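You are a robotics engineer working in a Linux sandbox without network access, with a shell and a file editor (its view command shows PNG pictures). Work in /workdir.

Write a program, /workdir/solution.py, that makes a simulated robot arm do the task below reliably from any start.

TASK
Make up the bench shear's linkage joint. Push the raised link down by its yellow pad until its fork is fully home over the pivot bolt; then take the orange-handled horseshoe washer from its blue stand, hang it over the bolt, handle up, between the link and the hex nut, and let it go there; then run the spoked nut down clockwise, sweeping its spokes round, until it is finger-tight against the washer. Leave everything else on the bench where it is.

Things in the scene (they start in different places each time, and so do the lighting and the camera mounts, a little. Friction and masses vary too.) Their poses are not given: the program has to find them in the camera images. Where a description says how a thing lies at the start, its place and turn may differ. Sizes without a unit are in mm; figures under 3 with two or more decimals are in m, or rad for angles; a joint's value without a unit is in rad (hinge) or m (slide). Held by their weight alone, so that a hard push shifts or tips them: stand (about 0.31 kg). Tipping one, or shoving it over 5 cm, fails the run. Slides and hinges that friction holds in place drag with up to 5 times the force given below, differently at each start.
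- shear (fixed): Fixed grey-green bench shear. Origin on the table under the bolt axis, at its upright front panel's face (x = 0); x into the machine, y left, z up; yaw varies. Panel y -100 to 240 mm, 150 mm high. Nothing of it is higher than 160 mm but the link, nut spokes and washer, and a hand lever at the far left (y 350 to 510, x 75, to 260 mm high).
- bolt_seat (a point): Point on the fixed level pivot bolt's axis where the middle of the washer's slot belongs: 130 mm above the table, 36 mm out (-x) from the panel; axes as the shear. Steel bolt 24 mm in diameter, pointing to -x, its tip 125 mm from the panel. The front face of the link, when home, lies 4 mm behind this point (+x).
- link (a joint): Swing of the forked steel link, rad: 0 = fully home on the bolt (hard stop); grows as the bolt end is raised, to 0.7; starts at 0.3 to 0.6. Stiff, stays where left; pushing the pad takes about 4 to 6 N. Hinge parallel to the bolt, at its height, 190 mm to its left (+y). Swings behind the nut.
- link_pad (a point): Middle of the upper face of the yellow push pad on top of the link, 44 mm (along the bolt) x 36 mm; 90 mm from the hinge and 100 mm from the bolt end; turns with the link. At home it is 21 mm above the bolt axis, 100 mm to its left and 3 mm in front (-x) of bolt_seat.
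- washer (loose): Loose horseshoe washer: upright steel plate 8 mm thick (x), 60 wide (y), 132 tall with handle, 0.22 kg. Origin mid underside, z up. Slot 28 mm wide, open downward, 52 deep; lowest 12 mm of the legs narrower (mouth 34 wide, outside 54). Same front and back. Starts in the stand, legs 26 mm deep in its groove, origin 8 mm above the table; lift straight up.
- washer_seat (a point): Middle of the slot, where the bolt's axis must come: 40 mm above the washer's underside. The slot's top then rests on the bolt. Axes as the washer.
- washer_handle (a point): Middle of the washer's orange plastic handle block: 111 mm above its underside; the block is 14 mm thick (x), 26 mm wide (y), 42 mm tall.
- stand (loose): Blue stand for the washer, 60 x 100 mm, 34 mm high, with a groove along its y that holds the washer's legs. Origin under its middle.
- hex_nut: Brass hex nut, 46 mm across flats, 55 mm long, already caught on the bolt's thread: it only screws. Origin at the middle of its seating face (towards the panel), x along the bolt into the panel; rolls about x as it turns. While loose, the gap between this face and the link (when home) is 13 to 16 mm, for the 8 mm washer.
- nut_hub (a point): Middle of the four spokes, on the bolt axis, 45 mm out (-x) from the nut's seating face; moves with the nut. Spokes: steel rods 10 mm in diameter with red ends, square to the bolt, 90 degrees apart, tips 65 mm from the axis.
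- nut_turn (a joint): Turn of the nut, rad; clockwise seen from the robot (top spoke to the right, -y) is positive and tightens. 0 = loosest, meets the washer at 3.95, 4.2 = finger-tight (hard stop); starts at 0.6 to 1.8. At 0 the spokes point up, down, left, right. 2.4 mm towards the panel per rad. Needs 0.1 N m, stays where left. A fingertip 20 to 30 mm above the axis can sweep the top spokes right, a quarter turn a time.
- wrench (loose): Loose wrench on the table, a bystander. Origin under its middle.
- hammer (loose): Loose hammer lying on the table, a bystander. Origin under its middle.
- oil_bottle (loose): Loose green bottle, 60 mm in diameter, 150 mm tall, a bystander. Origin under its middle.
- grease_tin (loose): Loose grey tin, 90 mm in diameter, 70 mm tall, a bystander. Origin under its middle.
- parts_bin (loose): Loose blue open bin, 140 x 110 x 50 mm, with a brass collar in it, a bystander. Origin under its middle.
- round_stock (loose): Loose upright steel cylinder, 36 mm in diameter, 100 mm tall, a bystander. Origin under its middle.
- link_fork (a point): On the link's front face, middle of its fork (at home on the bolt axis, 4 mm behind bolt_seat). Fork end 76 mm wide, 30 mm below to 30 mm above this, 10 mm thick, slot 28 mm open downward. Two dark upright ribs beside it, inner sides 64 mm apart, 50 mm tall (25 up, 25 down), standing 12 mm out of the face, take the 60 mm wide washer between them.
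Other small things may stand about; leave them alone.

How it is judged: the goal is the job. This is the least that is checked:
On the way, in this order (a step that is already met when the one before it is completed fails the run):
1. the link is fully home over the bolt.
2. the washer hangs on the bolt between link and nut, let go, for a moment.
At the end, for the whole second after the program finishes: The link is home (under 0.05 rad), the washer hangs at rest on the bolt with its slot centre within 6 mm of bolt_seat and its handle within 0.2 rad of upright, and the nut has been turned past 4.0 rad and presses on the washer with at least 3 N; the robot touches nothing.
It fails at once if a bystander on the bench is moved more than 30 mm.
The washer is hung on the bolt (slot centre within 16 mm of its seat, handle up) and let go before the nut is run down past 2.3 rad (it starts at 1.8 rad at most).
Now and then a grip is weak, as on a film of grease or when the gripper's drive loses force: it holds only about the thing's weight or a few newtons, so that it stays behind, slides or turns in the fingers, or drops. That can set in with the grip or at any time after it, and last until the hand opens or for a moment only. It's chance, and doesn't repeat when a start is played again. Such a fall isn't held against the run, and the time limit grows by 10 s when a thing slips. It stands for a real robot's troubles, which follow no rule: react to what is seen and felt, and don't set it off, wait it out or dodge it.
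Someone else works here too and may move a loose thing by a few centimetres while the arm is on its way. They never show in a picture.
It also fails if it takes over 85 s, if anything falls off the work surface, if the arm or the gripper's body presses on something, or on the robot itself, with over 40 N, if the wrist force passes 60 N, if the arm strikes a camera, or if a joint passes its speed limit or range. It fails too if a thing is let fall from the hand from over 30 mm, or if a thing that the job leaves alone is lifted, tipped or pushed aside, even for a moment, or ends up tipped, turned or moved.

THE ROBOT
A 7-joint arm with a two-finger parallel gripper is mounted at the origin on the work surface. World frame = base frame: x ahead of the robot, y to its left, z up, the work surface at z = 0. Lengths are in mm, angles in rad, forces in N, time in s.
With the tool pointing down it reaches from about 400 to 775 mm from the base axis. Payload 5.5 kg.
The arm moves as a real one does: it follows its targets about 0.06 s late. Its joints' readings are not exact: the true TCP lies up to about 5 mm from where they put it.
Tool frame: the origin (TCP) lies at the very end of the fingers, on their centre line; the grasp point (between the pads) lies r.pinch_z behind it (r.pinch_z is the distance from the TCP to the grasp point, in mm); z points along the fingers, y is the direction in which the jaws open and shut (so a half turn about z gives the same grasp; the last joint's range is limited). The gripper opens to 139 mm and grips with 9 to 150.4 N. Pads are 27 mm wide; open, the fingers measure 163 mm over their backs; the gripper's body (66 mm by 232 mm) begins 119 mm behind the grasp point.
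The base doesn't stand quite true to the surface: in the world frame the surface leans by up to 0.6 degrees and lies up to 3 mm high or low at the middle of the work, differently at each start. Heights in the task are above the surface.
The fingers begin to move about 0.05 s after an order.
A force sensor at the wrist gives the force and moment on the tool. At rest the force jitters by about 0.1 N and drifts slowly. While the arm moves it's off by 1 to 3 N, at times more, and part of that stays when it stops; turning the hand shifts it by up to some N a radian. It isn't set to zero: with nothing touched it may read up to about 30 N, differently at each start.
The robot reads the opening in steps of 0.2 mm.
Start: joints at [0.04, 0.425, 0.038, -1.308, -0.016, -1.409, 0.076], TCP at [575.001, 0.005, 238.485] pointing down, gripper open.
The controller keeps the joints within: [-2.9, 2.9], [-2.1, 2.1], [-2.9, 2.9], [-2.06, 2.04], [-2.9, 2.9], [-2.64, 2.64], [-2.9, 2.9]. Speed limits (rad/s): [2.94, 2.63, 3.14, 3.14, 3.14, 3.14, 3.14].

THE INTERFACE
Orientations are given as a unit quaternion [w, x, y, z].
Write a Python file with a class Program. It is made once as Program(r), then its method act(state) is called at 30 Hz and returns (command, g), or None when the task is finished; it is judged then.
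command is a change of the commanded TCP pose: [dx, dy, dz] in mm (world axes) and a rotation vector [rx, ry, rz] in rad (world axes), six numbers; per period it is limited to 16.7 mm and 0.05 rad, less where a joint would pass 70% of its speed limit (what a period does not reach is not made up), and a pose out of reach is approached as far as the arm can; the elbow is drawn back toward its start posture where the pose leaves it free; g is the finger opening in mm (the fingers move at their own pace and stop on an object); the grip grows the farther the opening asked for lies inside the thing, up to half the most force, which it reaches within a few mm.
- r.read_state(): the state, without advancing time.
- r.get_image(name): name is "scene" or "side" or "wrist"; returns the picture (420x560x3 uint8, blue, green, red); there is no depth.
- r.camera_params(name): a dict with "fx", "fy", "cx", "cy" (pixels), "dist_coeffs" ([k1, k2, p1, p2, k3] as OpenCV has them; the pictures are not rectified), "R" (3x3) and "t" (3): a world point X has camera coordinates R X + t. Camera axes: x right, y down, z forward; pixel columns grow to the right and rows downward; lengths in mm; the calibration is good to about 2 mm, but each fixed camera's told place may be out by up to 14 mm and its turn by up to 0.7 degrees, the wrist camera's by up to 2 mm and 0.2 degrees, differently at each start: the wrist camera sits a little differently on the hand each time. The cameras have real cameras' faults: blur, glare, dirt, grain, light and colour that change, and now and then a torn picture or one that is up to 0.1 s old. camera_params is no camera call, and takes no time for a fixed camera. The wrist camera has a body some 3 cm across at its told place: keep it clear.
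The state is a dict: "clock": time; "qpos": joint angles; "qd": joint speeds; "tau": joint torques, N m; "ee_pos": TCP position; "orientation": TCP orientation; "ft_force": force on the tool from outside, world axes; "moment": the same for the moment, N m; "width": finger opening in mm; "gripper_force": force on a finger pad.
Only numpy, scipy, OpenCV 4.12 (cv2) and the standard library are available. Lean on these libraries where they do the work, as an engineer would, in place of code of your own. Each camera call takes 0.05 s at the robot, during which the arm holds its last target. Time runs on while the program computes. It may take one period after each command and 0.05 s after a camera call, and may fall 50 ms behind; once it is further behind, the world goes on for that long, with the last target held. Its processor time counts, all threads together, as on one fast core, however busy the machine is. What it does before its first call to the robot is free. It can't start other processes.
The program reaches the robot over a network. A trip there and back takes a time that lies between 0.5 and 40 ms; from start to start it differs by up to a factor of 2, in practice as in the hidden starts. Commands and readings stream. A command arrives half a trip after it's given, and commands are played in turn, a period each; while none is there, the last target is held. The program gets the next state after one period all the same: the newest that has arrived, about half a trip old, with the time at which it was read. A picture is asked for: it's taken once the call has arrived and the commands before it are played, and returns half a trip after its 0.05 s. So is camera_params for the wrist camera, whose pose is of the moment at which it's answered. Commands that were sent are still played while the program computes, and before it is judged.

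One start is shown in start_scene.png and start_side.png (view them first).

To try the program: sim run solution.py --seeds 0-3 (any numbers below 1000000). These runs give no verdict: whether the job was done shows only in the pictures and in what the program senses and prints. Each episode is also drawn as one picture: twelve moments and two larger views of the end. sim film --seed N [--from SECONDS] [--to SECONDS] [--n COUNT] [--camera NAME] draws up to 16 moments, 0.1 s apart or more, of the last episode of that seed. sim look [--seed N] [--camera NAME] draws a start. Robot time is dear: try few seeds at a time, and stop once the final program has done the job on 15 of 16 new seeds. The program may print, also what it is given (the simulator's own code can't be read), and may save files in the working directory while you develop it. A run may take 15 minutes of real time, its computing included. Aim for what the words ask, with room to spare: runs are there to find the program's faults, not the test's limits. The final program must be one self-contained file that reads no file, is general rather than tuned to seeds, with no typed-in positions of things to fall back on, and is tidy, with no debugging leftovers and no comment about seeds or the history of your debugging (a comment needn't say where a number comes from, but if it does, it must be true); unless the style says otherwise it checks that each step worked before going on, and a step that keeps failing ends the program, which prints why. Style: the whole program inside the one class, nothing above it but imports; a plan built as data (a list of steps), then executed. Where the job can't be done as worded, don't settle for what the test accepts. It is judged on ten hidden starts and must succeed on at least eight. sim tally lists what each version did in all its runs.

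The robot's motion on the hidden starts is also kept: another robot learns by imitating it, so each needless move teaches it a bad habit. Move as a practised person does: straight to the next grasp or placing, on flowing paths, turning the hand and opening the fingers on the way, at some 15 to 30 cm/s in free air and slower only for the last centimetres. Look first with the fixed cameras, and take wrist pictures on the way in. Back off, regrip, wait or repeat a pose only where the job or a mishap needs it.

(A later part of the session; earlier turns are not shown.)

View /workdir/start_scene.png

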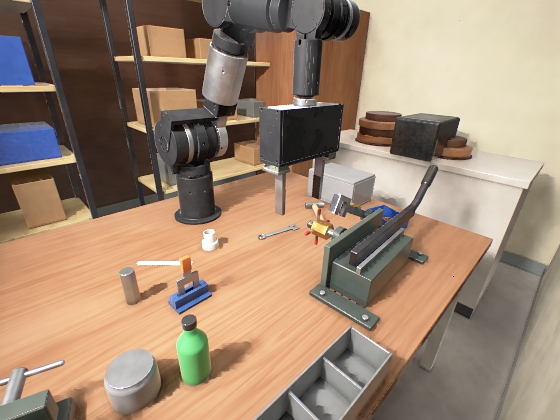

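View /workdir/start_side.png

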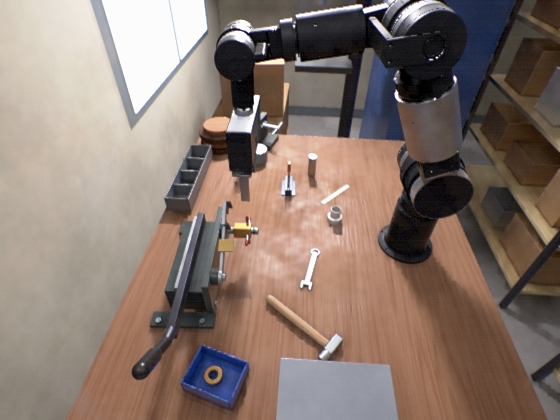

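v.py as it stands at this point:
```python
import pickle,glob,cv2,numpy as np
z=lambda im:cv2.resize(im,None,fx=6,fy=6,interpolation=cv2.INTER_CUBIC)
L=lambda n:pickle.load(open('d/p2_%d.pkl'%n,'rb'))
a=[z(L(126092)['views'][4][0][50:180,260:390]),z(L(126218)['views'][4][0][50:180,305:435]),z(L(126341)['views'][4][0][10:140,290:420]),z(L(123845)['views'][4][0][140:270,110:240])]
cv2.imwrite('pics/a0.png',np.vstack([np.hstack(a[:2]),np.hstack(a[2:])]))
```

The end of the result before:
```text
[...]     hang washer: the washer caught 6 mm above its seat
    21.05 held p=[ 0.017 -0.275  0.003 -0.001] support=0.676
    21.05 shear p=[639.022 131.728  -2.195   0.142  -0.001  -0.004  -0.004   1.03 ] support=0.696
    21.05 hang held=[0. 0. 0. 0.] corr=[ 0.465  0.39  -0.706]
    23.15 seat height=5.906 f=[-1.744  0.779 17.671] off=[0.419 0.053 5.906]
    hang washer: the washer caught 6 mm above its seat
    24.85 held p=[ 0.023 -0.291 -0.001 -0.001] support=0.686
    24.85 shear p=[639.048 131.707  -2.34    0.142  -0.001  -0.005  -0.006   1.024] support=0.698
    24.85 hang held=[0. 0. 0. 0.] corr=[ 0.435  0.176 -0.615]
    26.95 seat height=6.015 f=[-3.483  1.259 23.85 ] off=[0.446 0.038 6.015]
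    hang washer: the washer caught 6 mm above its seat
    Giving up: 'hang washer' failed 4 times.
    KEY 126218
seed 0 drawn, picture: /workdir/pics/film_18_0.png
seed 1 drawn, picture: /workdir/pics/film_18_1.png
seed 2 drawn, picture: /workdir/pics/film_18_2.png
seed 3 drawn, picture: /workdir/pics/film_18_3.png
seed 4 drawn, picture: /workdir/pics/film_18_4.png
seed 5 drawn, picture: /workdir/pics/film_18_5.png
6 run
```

```bash
cd /workdir; cat > v.py <<'E'
import pickle,glob,cv2,numpy as np
rows=[]
for k in [126314,125324,126138,126696,126341,126218]:
    L=pickle.load(open('d/run_%d.pkl'%k,'rb'));W=[i[1] for i in L['im'] if i[0]=='wrist']
    rows.append(np.vstack([cv2.resize(W[j][150:300,225:315],None,fx=4,fy=4,interpolation=cv2.INTER_CUBIC) for j in (0,2,3)]))
cv2.imwrite('pics/a.png',np.hstack(rows))
T=np.array(L['tr']);np.set_printoptions(precision=3,suppress=True,linewidth=200)
for t in (3.6,3.8,4.75,15.55,19.35,26.95):
    r=T[np.argmin(abs(T[:,0]-t))];b=T[np.argmin(abs(T[:,0]-(t-.3 if t>5 else 2.3)))];print(t,r[7:10]-b[7:10],r[12:15]-b[12:15])
E
python3 v.py
```

View /workdir/pics/a.png

```text
3.6 [-2.725 -4.137 10.366] [-1.381  0.603 -0.038]
3.8 [-0.713 -4.109  8.597] [-1.207  0.24  -0.027]
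4.75 [-2.784 -1.744 14.774] [-0.397  0.907  0.017]
15.55 [-2.39   1.215 23.773] [ 0.423  0.899 -0.013]
19.35 [-3.044  1.127 27.011] [0.411 1.143 0.009]
26.95 [-3.652  0.729 24.011] [0.352 1.08  0.015]
```

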